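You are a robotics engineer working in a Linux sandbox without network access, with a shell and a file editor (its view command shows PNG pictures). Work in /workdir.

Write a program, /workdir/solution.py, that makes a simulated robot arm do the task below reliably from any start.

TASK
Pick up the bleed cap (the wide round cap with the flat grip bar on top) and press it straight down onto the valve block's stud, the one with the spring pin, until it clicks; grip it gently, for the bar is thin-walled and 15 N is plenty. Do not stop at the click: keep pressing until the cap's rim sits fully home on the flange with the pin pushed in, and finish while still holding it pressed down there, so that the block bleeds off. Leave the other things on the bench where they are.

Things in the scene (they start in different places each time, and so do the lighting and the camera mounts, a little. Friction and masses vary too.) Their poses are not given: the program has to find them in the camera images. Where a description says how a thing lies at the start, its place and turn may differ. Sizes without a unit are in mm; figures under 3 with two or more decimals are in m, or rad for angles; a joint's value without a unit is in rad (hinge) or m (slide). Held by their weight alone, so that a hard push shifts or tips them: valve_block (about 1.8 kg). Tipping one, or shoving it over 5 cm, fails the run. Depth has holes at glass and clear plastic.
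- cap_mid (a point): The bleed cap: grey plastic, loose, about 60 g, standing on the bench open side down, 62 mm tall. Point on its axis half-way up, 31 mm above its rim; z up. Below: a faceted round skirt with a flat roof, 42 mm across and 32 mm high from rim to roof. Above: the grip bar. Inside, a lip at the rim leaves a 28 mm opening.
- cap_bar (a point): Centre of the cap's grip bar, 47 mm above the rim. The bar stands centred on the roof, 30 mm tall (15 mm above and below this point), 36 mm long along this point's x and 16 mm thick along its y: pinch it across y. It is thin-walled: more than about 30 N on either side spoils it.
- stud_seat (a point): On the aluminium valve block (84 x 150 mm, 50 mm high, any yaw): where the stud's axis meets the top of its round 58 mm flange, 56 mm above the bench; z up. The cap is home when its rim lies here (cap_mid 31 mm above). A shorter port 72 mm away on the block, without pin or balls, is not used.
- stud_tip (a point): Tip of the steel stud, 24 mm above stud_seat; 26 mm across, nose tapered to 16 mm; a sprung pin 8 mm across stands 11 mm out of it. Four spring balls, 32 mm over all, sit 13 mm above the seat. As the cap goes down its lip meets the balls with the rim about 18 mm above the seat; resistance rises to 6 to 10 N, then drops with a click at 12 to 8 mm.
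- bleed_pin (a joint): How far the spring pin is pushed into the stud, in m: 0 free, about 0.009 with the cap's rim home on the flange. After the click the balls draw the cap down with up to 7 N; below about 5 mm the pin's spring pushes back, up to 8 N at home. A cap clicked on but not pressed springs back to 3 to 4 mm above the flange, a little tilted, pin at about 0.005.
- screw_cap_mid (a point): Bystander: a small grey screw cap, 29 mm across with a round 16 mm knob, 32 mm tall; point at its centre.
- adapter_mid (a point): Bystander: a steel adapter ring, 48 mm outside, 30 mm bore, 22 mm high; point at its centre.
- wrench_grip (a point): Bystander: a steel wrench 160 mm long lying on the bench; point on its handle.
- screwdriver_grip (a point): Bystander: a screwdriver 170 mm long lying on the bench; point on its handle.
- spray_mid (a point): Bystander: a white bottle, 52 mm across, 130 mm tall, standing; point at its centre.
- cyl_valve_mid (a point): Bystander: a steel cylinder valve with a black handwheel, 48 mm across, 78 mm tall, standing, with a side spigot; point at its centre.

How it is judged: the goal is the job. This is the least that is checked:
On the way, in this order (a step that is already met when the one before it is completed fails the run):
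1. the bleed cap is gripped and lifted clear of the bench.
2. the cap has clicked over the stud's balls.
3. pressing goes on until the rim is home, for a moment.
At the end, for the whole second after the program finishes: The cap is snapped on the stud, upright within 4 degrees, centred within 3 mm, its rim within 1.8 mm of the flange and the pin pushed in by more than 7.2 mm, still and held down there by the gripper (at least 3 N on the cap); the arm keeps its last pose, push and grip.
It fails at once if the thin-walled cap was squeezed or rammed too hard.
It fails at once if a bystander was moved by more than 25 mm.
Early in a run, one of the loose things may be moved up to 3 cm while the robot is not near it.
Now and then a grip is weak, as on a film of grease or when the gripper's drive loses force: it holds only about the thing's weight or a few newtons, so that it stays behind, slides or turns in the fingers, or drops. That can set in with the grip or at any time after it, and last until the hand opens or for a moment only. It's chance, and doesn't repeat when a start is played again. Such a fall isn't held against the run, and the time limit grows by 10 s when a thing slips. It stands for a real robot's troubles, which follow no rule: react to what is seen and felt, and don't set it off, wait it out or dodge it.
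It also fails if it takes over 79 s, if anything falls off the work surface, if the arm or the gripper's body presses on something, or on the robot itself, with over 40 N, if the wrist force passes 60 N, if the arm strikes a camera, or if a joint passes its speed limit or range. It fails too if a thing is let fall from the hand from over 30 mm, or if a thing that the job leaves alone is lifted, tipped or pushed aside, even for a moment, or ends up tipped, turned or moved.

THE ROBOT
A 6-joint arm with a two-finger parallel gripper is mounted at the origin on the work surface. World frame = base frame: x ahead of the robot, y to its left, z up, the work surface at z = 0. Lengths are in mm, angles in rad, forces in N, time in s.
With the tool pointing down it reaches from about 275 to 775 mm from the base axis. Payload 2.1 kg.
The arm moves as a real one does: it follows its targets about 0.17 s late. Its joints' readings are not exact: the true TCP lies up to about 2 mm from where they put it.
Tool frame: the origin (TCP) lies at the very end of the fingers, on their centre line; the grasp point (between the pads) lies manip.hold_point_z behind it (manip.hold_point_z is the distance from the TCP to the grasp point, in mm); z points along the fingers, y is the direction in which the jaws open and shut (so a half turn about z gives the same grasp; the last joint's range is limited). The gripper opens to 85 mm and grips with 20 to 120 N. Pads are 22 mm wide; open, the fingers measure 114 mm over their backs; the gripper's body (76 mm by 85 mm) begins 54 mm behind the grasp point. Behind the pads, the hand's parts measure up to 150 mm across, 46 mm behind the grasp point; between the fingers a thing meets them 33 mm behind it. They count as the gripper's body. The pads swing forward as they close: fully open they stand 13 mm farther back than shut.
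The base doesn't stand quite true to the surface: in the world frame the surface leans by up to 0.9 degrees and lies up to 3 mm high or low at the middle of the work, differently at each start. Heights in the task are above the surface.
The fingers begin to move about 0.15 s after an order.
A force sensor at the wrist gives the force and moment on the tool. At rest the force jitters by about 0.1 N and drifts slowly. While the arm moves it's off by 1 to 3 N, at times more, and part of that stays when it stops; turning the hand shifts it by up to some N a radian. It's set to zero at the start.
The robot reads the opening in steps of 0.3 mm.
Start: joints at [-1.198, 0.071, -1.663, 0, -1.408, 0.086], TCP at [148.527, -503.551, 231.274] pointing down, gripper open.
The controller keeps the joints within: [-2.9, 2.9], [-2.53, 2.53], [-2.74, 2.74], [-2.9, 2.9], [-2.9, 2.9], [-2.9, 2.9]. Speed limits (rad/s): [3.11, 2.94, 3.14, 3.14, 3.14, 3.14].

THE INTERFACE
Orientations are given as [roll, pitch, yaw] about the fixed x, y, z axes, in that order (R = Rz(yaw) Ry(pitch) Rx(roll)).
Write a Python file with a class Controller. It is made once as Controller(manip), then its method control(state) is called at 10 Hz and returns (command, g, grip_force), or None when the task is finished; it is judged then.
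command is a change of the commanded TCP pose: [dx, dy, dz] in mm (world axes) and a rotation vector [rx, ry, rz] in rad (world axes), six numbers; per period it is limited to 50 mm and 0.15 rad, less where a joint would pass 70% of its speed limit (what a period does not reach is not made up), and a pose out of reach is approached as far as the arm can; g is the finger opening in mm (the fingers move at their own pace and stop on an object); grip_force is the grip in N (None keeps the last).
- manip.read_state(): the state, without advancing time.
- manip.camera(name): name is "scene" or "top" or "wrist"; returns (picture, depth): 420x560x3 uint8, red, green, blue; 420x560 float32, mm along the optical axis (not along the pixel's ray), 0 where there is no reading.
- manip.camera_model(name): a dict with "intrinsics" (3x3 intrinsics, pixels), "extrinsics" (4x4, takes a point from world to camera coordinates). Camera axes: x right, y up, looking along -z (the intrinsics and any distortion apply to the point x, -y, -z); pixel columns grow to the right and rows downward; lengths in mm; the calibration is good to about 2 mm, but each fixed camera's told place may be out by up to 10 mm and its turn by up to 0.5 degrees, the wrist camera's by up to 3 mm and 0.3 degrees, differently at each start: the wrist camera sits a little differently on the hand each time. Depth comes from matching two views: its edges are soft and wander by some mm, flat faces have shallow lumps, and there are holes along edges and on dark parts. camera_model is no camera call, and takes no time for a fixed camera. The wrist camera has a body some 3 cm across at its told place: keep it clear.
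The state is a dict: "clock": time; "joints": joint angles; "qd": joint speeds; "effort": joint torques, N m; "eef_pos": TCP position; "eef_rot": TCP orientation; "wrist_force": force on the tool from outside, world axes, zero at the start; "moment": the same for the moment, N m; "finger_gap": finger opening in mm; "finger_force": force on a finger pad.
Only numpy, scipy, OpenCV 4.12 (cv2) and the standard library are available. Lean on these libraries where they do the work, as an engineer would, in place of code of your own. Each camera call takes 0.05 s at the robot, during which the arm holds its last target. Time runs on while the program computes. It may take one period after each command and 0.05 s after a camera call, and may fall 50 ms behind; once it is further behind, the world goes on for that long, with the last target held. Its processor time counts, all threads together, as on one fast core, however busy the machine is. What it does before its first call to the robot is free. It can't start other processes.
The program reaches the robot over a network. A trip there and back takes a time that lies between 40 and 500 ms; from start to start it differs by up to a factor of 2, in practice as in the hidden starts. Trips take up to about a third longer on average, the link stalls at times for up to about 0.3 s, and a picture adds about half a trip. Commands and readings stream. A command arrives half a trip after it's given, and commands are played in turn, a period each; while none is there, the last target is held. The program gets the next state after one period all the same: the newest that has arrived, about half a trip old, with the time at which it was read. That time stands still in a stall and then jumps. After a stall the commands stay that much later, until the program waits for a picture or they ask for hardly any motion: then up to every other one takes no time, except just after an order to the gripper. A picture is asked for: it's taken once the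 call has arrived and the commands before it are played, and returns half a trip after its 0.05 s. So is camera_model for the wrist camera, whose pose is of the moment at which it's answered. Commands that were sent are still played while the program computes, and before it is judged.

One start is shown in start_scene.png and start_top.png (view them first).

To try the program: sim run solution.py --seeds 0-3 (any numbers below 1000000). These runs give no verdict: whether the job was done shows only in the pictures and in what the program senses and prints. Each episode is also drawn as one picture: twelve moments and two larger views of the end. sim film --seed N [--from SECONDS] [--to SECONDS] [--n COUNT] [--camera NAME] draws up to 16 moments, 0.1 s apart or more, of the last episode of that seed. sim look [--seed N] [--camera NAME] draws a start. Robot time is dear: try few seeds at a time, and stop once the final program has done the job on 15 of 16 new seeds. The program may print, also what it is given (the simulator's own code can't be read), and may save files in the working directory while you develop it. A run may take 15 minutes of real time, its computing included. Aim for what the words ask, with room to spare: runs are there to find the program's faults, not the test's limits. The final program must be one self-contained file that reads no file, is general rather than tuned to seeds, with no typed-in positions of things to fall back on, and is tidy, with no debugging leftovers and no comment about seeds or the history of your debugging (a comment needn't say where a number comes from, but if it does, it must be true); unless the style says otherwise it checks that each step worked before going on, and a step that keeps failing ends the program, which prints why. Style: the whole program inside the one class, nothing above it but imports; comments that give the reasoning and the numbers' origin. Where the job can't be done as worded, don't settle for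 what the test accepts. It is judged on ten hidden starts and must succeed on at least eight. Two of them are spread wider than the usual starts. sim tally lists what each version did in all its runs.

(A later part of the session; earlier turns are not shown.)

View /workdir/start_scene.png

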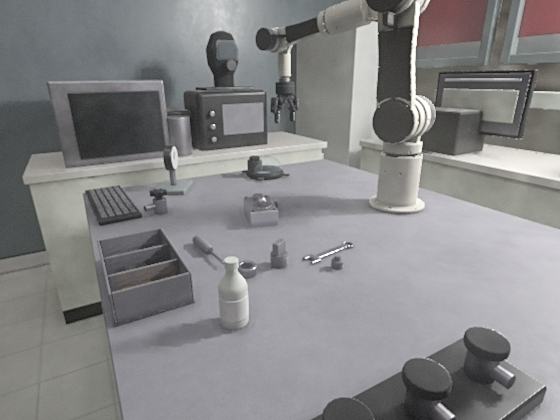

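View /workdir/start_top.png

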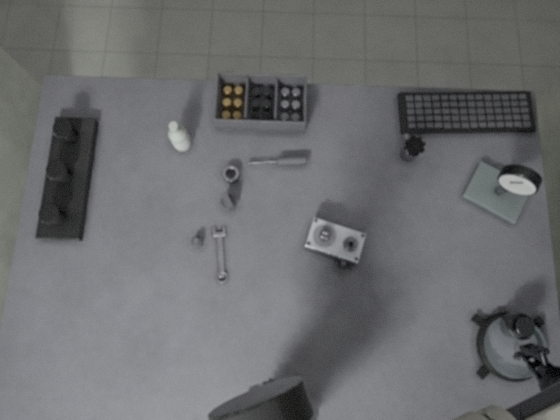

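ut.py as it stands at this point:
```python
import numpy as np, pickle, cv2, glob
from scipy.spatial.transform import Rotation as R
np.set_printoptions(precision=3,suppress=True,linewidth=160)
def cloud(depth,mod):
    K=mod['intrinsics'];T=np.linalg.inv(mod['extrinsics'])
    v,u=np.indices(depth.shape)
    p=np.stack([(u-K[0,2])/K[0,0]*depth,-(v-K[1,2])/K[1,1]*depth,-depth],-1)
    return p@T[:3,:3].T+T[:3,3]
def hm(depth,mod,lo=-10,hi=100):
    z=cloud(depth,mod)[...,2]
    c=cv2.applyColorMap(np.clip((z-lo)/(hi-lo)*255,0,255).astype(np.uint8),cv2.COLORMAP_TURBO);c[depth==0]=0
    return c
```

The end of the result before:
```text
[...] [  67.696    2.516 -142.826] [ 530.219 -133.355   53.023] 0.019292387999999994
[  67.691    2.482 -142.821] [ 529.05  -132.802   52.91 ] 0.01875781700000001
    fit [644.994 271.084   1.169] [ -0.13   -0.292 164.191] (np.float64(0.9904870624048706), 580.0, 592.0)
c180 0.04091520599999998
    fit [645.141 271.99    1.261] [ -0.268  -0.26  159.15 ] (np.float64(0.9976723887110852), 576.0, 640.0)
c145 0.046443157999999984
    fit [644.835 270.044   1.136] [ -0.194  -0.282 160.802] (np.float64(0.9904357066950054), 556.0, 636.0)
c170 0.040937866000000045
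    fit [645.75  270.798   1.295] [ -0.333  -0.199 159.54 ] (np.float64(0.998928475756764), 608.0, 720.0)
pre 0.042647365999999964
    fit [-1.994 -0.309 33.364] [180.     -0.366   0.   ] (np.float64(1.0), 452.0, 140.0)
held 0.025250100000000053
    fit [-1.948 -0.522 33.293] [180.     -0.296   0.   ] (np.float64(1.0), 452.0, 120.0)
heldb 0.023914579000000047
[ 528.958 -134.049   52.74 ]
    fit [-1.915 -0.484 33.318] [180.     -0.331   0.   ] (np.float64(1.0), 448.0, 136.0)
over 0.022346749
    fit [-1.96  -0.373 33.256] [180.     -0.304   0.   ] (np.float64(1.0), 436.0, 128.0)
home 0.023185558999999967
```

```bash
cd /workdir; cat > harness.txt <<'E'


import pickle, time
Base = Controller
class Rec:
    def __init__(s, m): s.m=m; s.shots=[]; s.hold_point_z=m.hold_point_z
    def camera(s, n):
        r=s.m.camera(n); s.shots.append([n,r[0],r[1],s.m.read_state()]); return r
    def camera_model(s, n):
        r=s.m.camera_model(n); s.models=getattr(s,'models',{}); s.models[n]=r; return r
    def read_state(s): return s.m.read_state()
class Controller(Base):
    def __init__(s, m):
        super().__init__(Rec(m)); s.log=[]
    def control(s, st):
        try: r=super().control(st)
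        except Exception:
            import traceback; print(traceback.format_exc()); r=None
        s.log.append((st,s.pos.copy(),s.opening,s.gripping))
        if r is None:
            f='/workdir/data/r_%d.pkl'%(time.time()*1000%1e9)
            ff=[l[0]['finger_force'] for l in s.log if l[3]] or [0]
            print(f,'pad force min/med/max %.1f %.1f %.1f'%(min(ff),np.median(ff),max(ff)),'held',s.held[1].round(1) if hasattr(s,'held') else None)
            pickle.dump((s.manip.shots,s.manip.models,s.log,s.eye,s.seat),open(f,'wb'))
        return r
E
cat solution.py harness.txt > dev.py; time sim run dev.py --seeds 0-3
```

```text
seed 0: ran (31.03 s, 0.15 s of it while the program computed)
  peaks (forces smoothed over 0.04 s; joint_speed as a share of its limit): {'wrist_N': 14.42, 'joint_speed': 0.36}
  printed:
      3.7 s  cap at [597.2 133.8   4.8], 0.4 deg off upright
     11.2 s  gripped with 16.4 N
     15.6 s  seat at [ 588.9 -214.6   57.6]
     29.6 s  rim -0.2 mm above the flange, 0.1 mm off centre, 0.1 deg off upright, pressed with 14.7 N
     29.6 s  the cap is home and held down
    /workdir/data/r_214348401.pkl pad force min/med/max 15.2 15.4 19.1 held [ 0.4 -0.1 30.9]
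seed 1: ran (34.23 s, 0.1 s of it while the program computed)
  peaks (forces smoothed over 0.04 s; joint_speed as a share of its limit): {'wrist_N': 14.4, 'joint_speed': 0.3}
  printed:
      4.0 s  cap at [5.033e+02 1.732e+02 5.000e-01], 0.8 deg off upright
      5.6 s  trying again: the cap is not where it was
      7.5 s  cap at [494.6 155.1   0.7], 0.5 deg off upright
     14.2 s  gripped with 20.8 N
     18.5 s  seat at [ 538.3 -109.7   56.1]
     32.8 s  rim -0.2 mm above the flange, 0.5 mm off centre, 0.0 deg off upright, pressed with 14.0 N
     32.8 s  the cap is home and held down
    /workdir/data/r_214352168.pkl pad force min/med/max 17.3 20.3 23.4 held [ 0.4 -0.3 31.2]
seed 2: ran (8.09 s)
  peaks (forces smoothed over 0.04 s; joint_speed as a share of its limit): {'wrist_N': 0.68, 'joint_speed': 0.25}
  printed:
      6.7 s  giving up: the arm stopped 6 mm short of its target
    /workdir/data/r_214326869.pkl pad force min/med/max 0.0 0.0 0.0 held None
seed 3: ran (32.98 s, 0.1 s of it while the program computed)
  peaks (forces smoothed over 0.04 s; joint_speed as a share of its limit): {'wrist_N': 12.67, 'joint_speed': 0.32}
  printed:
      3.8 s  cap at [567.1 223.6   1.4], 0.0 deg off upright
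      6.2 s  trying again: the cap is not where it was
      7.9 s  cap at [548.  227.    1.3], 0.7 deg off upright
     14.4 s  gripped with 15.6 N
     18.9 s  seat at [ 454.2 -106.8   54. ]
     31.6 s  rim -0.3 mm above the flange, 0.5 mm off centre, 0.0 deg off upright, pressed with 13.0 N
     31.6 s  the cap is home and held down
    /workdir/data/r_214349770.pkl pad force min/med/max 14.6 15.0 17.8 held [ 0.4  0.1 30.3]
seed 0 drawn, picture: /workdir/pics/film_7_0.png
seed 1 drawn, picture: /workdir/pics/film_7_1.png
seed 2 drawn, picture: /workdir/pics/film_7_2.png
seed 3 drawn, picture: /workdir/pics/film_7_3.png
4 run

real	0m36.961s
user	0m0.026s
sys	0m0.004s
```

```bash
cd /workdir; cat > lg.py <<'E'
from ut import *
import sys
sh,mo,log,eye,seat=pickle.load(open(sys.argv[1],'rb'))
a,b,n=float(sys.argv[2]),float(sys.argv[3]),int(sys.argv[4])
for st,p,g,gr in log[::n]:
    if a<=st['clock']<=b: print('%.2f'%st['clock'],p.round(1),(st['eef_pos']-p).round(2),st['wrist_force'].round(1),'g %.2f %.2f %.1f'%(g,st['finger_gap'],st['finger_force']),st['joints'].round(2) if len(sys.argv)>5 else '')
E
python3 lg.py data/r_214326869.pkl 0 9 3 j; python3 lg.py data/r_214352168.pkl 9 34 3
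```

View /workdir/pics/film_7_1.png

```text
0.00 [ 151.3 -503.3  231.1] [-2.75 -0.22  0.  ] [0. 0. 0.] g 85.00 85.42 0.0 [-1.2   0.07 -1.66  0.   -1.41  0.09]
0.84 [ 189.7 -498.7  231. ] [-40.1   -4.81   0.7 ] [0.1 0.1 0.1] g 85.00 85.09 0.0 [-1.2   0.07 -1.66  0.   -1.41  0.08]
1.15 [ 265.8 -480.8  230.9] [-90.2  -20.13   0.34] [-0.7 -1.2  1.7] g 85.00 85.09 0.0 [-1.15  0.1  -1.64  0.01 -1.42  0.08]
1.45 [ 367.1 -437.3  230.8] [-127.58  -51.07    0.49] [-0.1  0.2 -2.2] g 85.00 85.09 0.0 [-1.04  0.13 -1.6   0.01 -1.42  0.07]
1.75 [ 476.2 -358.9  230.6] [-142.53  -95.53    0.47] [-0.3 -2.  -0.7] g 85.00 85.09 0.0 [-0.86  0.19 -1.54  0.01 -1.42  0.07]
2.06 [ 573.2 -245.   230.4] [-128.26 -140.55    0.41] [ 1.1 -2.5 -1.9] g 85.00 85.09 0.0 [-0.64  0.26 -1.46  0.01 -1.43  0.07]
2.35 [ 641.2 -106.8  230.3] [ -96.92 -178.47    0.31] [0.6 1.3 0.3] g 85.00 85.09 0.0 [-0.42  0.33 -1.37  0.01 -1.44  0.06]
2.65 [673.5  35.4 230.1] [ -52.59 -191.86    0.16] [ 0.3  0.7 -1.5] g 85.00 85.09 0.0 [-0.18  0.4  -1.28  0.01 -1.46  0.06]
2.96 [676.  158.6 230. ] [ -11.25 -169.25    0.01] [-0.3 -1.   0.6] g 85.00 85.09 0.0 [ 0.05  0.47 -1.19  0.01 -1.47  0.05]
3.26 [664.7 243.1 229.9] [   9.85 -122.89   -0.17] [-0.9 -0.8 -1.7] g 85.00 85.09 0.0 [ 0.24  0.54 -1.1   0.01 -1.49  0.05]
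3.55 [657.9 274.1 229.9] [  7.77 -58.43  -0.37] [1.1 1.3 0.1] g 85.00 85.09 0.0 [ 0.37  0.58 -1.04  0.01 -1.51  0.05]
3.86 [657.9 274.1 229.9] [-1.79 -9.93 -0.16] [-0.2  0.3  1.2] g 85.00 85.09 0.0 [ 0.44  0.61 -1.01  0.01 -1.52  0.05]
4.16 [657.9 274.1 229.9] [-2.4  -6.18  0.42] [-0.3  0.   0.4] g 85.00 85.09 0.0 [ 0.45  0.61 -1.    0.01 -1.52  0.05]
4.45 [657.9 274.1 229.9] [-2.66 -5.42  0.25] [0.4 0.2 0.4] g 85.00 85.09 0.0 [ 0.45  0.61 -1.    0.01 -1.52  0.05]
4.76 [657.9 274.1 229.9] [-2.73 -5.21  0.21] [0.5 0.1 0.4] g 85.00 85.09 0.0 [ 0.45  0.61 -1.    0.01 -1.52  0.05]
5.06 [657.9 274.1 229.9] [-2.75 -5.18  0.21] [0.5 0.4 0.4] g 85.00 85.09 0.0 [ 0.45  0.61 -1.    0.01 -1.52  0.05]
5.35 [657.9 274.1 229.9] [-2.74 -5.18  0.21] [0.4 0.3 0.6] g 85.00 85.09 0.0 [ 0.45  0.61 -1.    0.01 -1.52  0.05]
5.66 [657.9 274.1 229.9] [-2.74 -5.18  0.21] [0.6 0.2 0.6] g 85.00 85.09 0.0 [ 0.45  0.61 -1.    0.01 -1.52  0.05]
5.96 [657.9 274.1 229.9] [-2.74 -5.18  0.21] [0.5 0.2 0.5] g 85.00 85.09 0.0 [ 0.45  0.61 -1.    0.01 -1.52  0.05]
6.26 [657.9 274.1 229.9] [-2.75 -5.17  0.2 ] [0.7 0.  0.6] g 85.00 85.09 0.0 [ 0.45  0.61 -1.    0.01 -1.52  0.05]
6.56 [657.9 274.1 229.9] [-2.74 -5.17  0.22] [0.5 0.2 0.4] g 85.00 85.09 0.0 [ 0.45  0.61 -1.    0.01 -1.52  0.05]
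9.45 [496.8 154.   78.9] [-0.56  1.18  8.89] [0.1 1.2 0.4] g 30.00 30.15 0.0 
9.76 [496.3 154.   48.9] [ 0.54 -0.01 33.25] [0.3 1.  0.9] g 30.00 30.15 0.0 
10.05 [496.1 154.   37.2] [ 0.61 -0.1  25.3 ] [2.  1.5 1.5] g 19.00 30.15 0.0 
10.35 [496.1 154.   37.2] [-0.44 -0.52  1.7 ] [0.5 0.6 0.1] g 19.00 30.15 0.0 
10.65 [496.1 154.   37.2] [ 0.22 -0.09  0.56] [0.5 1.2 0.3] g 19.00 19.10 0.0 
10.95 [496.1 154.   36.5] [ 0.09 -0.02  1.06] [0.7 1.4 0.4] g 19.00 19.10 0.0 
11.25 [496.1 154.   35.9] [ 0.05 -0.03  1.3 ] [0.7 1.2 0.3] g 19.00 19.10 0.0 
11.56 [496.1 154.   35. ] [ 0.01 -0.05  1.3 ] [0.7 0.9 0.2] g 19.00 19.10 0.0 
11.85 [496.1 154.   34.2] [ 0.02 -0.05  1.3 ] [0.4 0.7 0.4] g 19.00 19.10 0.0 
12.16 [496.  154.   33.6] [ 0.02 -0.01  1.3 ] [0.7 0.9 0.1] g 19.00 19.10 0.0 
12.45 [496.  154.   32.8] [ 0.01 -0.03  1.3 ] [0.5 0.7 0.5] g 19.00 19.10 0.0 
12.76 [496. 154.  32.] [ 0.01 -0.04  1.3 ] [0.1 1.2 0.7] g 19.00 19.10 0.0 
13.06 [496.  154.   31.2] [ 0.01 -0.01  1.3 ] [0.1 0.9 0.5] g 19.00 19.10 0.0 
13.35 [496.  154.   30.5] [ 0.01 -0.01  1.3 ] [0.6 1.1 0.5] g 19.00 19.10 0.0 
13.65 [496.  154.   31.8] [ 0.03  0.   -0.24] [-1.8  0.5 10.8] g 15.47 19.10 5.1 
13.95 [496.  154.   31.8] [ 0.17 -0.03 -0.1 ] [0.5 1.  8.4] g 15.47 16.08 20.9 
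14.25 [496. 154.  34.] [ 0.12 -0.03 -2.3 ] [0.5 1.1 8. ] g 15.47 16.08 20.8 
14.56 [496.3 154.   45.8] [ -0.14  -0.03 -14.06] [0.7 1.5 0.8] g 15.47 16.08 20.4 
14.85 [496.3 154.   45.8] [-0.34 -0.08 -4.45] [0.3 1.4 0.4] g 15.47 16.08 20.3 
15.15 [496.3 154.   50.8] [-0.13  0.06 -5.06] [ 0.1  0.6 -0.9] g 15.62 16.08 20.3 
15.77 [496.3 154.  100.9] [ -0.39  -0.04 -54.1 ] [ 0.3  1.5 -1.9] g 15.62 16.08 20.3 
16.06 [496.3 154.  136.7] [  0.02   0.09 -58.91] [-0.2 -0.7 -2.7] g 15.62 16.08 20.3 
16.37 [500.6 132.3 136.7] [-3.34 22.28 -8.21] [-0.   1.  -0.2] g 15.62 16.08 20.3 
16.65 [507.2  79.3 136.6] [-9.04 66.67 -0.3 ] [ 0.1  1.4 -0.3] g 15.62 16.08 20.3 
16.95 [507.7  14.  136.6] [-2.98 91.02  0.17] [0.2 1.  1.4] g 15.62 16.08 20.3 
17.26 [501.  -44.2 136.6] [ 7.26 85.91  0.23] [-0.4 -0.5 -1.8] g 15.62 16.08 20.3 
17.57 [494.1 -77.1 136.6] [ 9.92 54.29  0.27] [-0.1  1.3 -1.1] g 15.62 16.08 20.3 
17.86 [493.5 -79.6 136.6] [ 3.23 14.2   0.25] [2.3 0.8 0.4] g 15.62 16.08 20.3 
18.17 [500.7 -84.1 136.6] [-7.08  5.19  0.24] [ 0.4  0.6 -0.4] g 15.62 16.08 20.3 
18.77 [ 539.  -109.8  136.4] [-44.9   29.56   0.55] [-0.3  1.5 -0.4] g 15.62 16.08 20.3 
19.07 [ 538.8 -109.8  122.2] [-11.94   8.33  14.83] [ 0.3 -0.5 -1.1] g 15.62 16.08 20.3 
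19.37 [ 538.7 -109.7  114.4] [ 0.12  0.02 16.62] [ 0.9  0.1 -0.3] g 15.62 16.08 20.3 
19.67 [ 538.7 -109.7  114.4] [-0.17  0.16  1.83] [-0.6  0.6 -0.6] g 15.62 16.08 20.3 
20.28 [ 538.7 -109.7  114.4] [-0.04 -0.11  0.26] [-0.1  0.5 -0.7] g 15.62 16.08 20.3 
20.59 [ 538.7 -109.6  114.4] [-0.08 -0.13  0.19] [ 0.2  0.3 -0.6] g 15.62 16.08 20.3 
20.89 [ 538.7 -109.6  114. ] [-0.1  -0.13  0.57] [ 0.   0.5 -0.7] g 15.62 16.08 20.3 
21.18 [ 538.7 -109.6  112.6] [-0.04 -0.13  1.9 ] [ 0.   0.2 -0.8] g 15.62 16.08 20.3 
21.48 [ 538.7 -109.6  111.5] [ 0.06 -0.15  1.97] [ 0.1  0.7 -0.7] g 15.62 16.08 20.3 
21.78 [ 538.7 -109.6  110.3] [ 0.03 -0.15  2.  ] [ 0.4  0.7 -0.5] g 15.62 16.08 20.3 
22.08 [ 538.7 -109.6  109. ] [ 0.   -0.14  2.  ] [ 0.4  0.8 -0.6] g 15.62 16.08 20.3 
22.39 [ 538.6 -109.6  107.7] [-0.   -0.14  1.97] [ 0.5  0.7 -0.4] g 15.62 16.08 20.3 
22.68 [ 538.6 -109.6  106.5] [ 0.03 -0.05  2.  ] [0.5 0.6 0. ] g 15.62 16.08 20.3 
22.99 [ 538.6 -109.6  105.2] [ 0.02 -0.05  2.  ] [ 0.7  0.9 -0.2] g 15.62 16.08 20.3 
23.29 [ 538.6 -109.6  104. ] [ 0.02 -0.05  1.98] [0.7 0.9 0. ] g 15.62 16.08 20.3 
23.58 [ 538.6 -109.6  103. ] [0.22 0.05 2.  ] [0.6 2.1 1.8] g 15.62 16.08 20.9 
23.88 [ 538.6 -109.6  102.3] [0.41 0.03 1.99] [0.2 2.5 8.2] g 15.62 16.08 22.6 
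24.19 [ 538.5 -109.6  101.8] [ 0.55 -0.01  1.99] [-0.4  2.  10.5] g 15.62 16.08 23.2 
24.48 [ 538.5 -109.5  101.3] [ 0.58 -0.04  1.99] [-0.3  2.3 10.6] g 15.62 16.08 23.3 
24.79 [ 538.5 -109.5  100.8] [ 0.57 -0.06  1.99] [-0.3  2.4 10.7] g 15.62 16.08 23.3 
25.07 [ 538.5 -109.5  100.3] [ 0.56 -0.07  1.99] [-0.1  2.3 10.5] g 15.62 16.08 23.2 
25.38 [ 538.5 -109.5   99.7] [ 0.54 -0.05  1.99] [-0.1  2.2  9.4] g 15.62 16.08 22.9 
25.68 [ 538.5 -109.4   99. ] [ 0.48 -0.04  1.99] [0.3 2.  7.8] g 15.62 16.08 22.5 
25.98 [ 538.5 -109.4   98.1] [ 0.4  -0.03  1.99] [0.7 2.1 5.7] g 15.62 16.08 22.0 
26.29 [ 538.5 -109.4   97. ] [ 0.28 -0.02  1.93] [1.8 1.8 3.6] g 15.62 16.08 21.5 
26.58 [ 538.5 -109.4   95.7] [ 0.06 -0.    1.97] [2.8 1.5 0.8] g 15.62 16.08 20.7 
26.88 [ 538.5 -109.4   94.3] [-0.24  0.01  1.79] [ 2.9  0.7 -1.1] g 15.62 16.08 17.5 
27.18 [ 538.5 -109.4   93. ] [-0.21 -0.    1.99] [ 1.8  0.5 -2.4] g 15.62 16.08 17.4 
27.48 [ 538.5 -109.4   91.7] [-0.17 -0.01  2.  ] [ 1.2  0.8 -2.4] g 15.62 16.08 17.4 
27.78 [ 538.5 -109.4   90.8] [ 0.06 -0.02  2.  ] [-0.1  1.5  2.3] g 15.62 16.08 18.5 
28.09 [ 538.4 -109.3   89.6] [ 0.11 -0.07  2.  ] [0.  1.5 4.1] g 15.62 16.08 19.0 
28.38 [ 538.4 -109.3   89. ] [ 0.1  -0.06  1.44] [0.3 0.8 4.5] g 15.62 16.08 19.2 
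28.68 [ 538.4 -109.3   88.7] [ 0.08 -0.06  0.77] [0.2 1.5 5. ] g 15.62 16.08 19.3 
28.98 [ 538.4 -109.3   88.4] [ 0.08 -0.07  0.75] [0.3 1.3 5.4] g 15.62 16.08 19.4 
29.28 [ 538.4 -109.3   88.2] [ 0.09 -0.07  0.76] [0.3 1.5 5.2] g 15.62 16.08 19.4 
29.58 [ 538.4 -109.3   87.9] [ 0.09 -0.07  0.77] [0.1 1.1 5.6] g 15.62 16.08 19.5 
29.88 [ 538.4 -109.3   87.6] [ 0.09 -0.07  0.78] [0.  1.3 5.6] g 15.62 16.08 19.5 
30.18 [ 538.4 -109.3   87.3] [ 0.09 -0.07  0.78] [-0.2  1.5  5.9] g 15.62 16.08 19.5 
30.48 [ 538.4 -109.3   87.1] [ 0.1  -0.08  0.78] [-0.   1.5  6. ] g 15.62 16.08 19.6 
30.77 [ 538.4 -109.3   86.8] [ 0.1  -0.08  0.79] [-0.4  1.6  6.2] g 15.62 16.08 19.6 
31.08 [ 538.4 -109.3   86.6] [ 0.12 -0.09  0.81] [-0.2  1.8  7.1] g 15.62 16.08 19.9 
31.38 [ 538.4 -109.3   86.4] [ 0.14 -0.11  0.96] [-0.8  1.4  9.2] g 15.62 16.08 20.4 
31.68 [ 538.4 -109.3   86.3] [ 0.21 -0.15  1.05] [-1.5  2.  11. ] g 15.62 16.08 20.8 
31.99 [ 538.3 -109.3   86.2] [ 0.25 -0.19  1.1 ] [-1.9  2.4 12.6] g 15.62 16.08 21.2 
32.29 [ 538.3 -109.2   86.2] [ 0.31 -0.23  1.11] [-1.7  2.2 13.3] g 15.62 16.08 21.4
```

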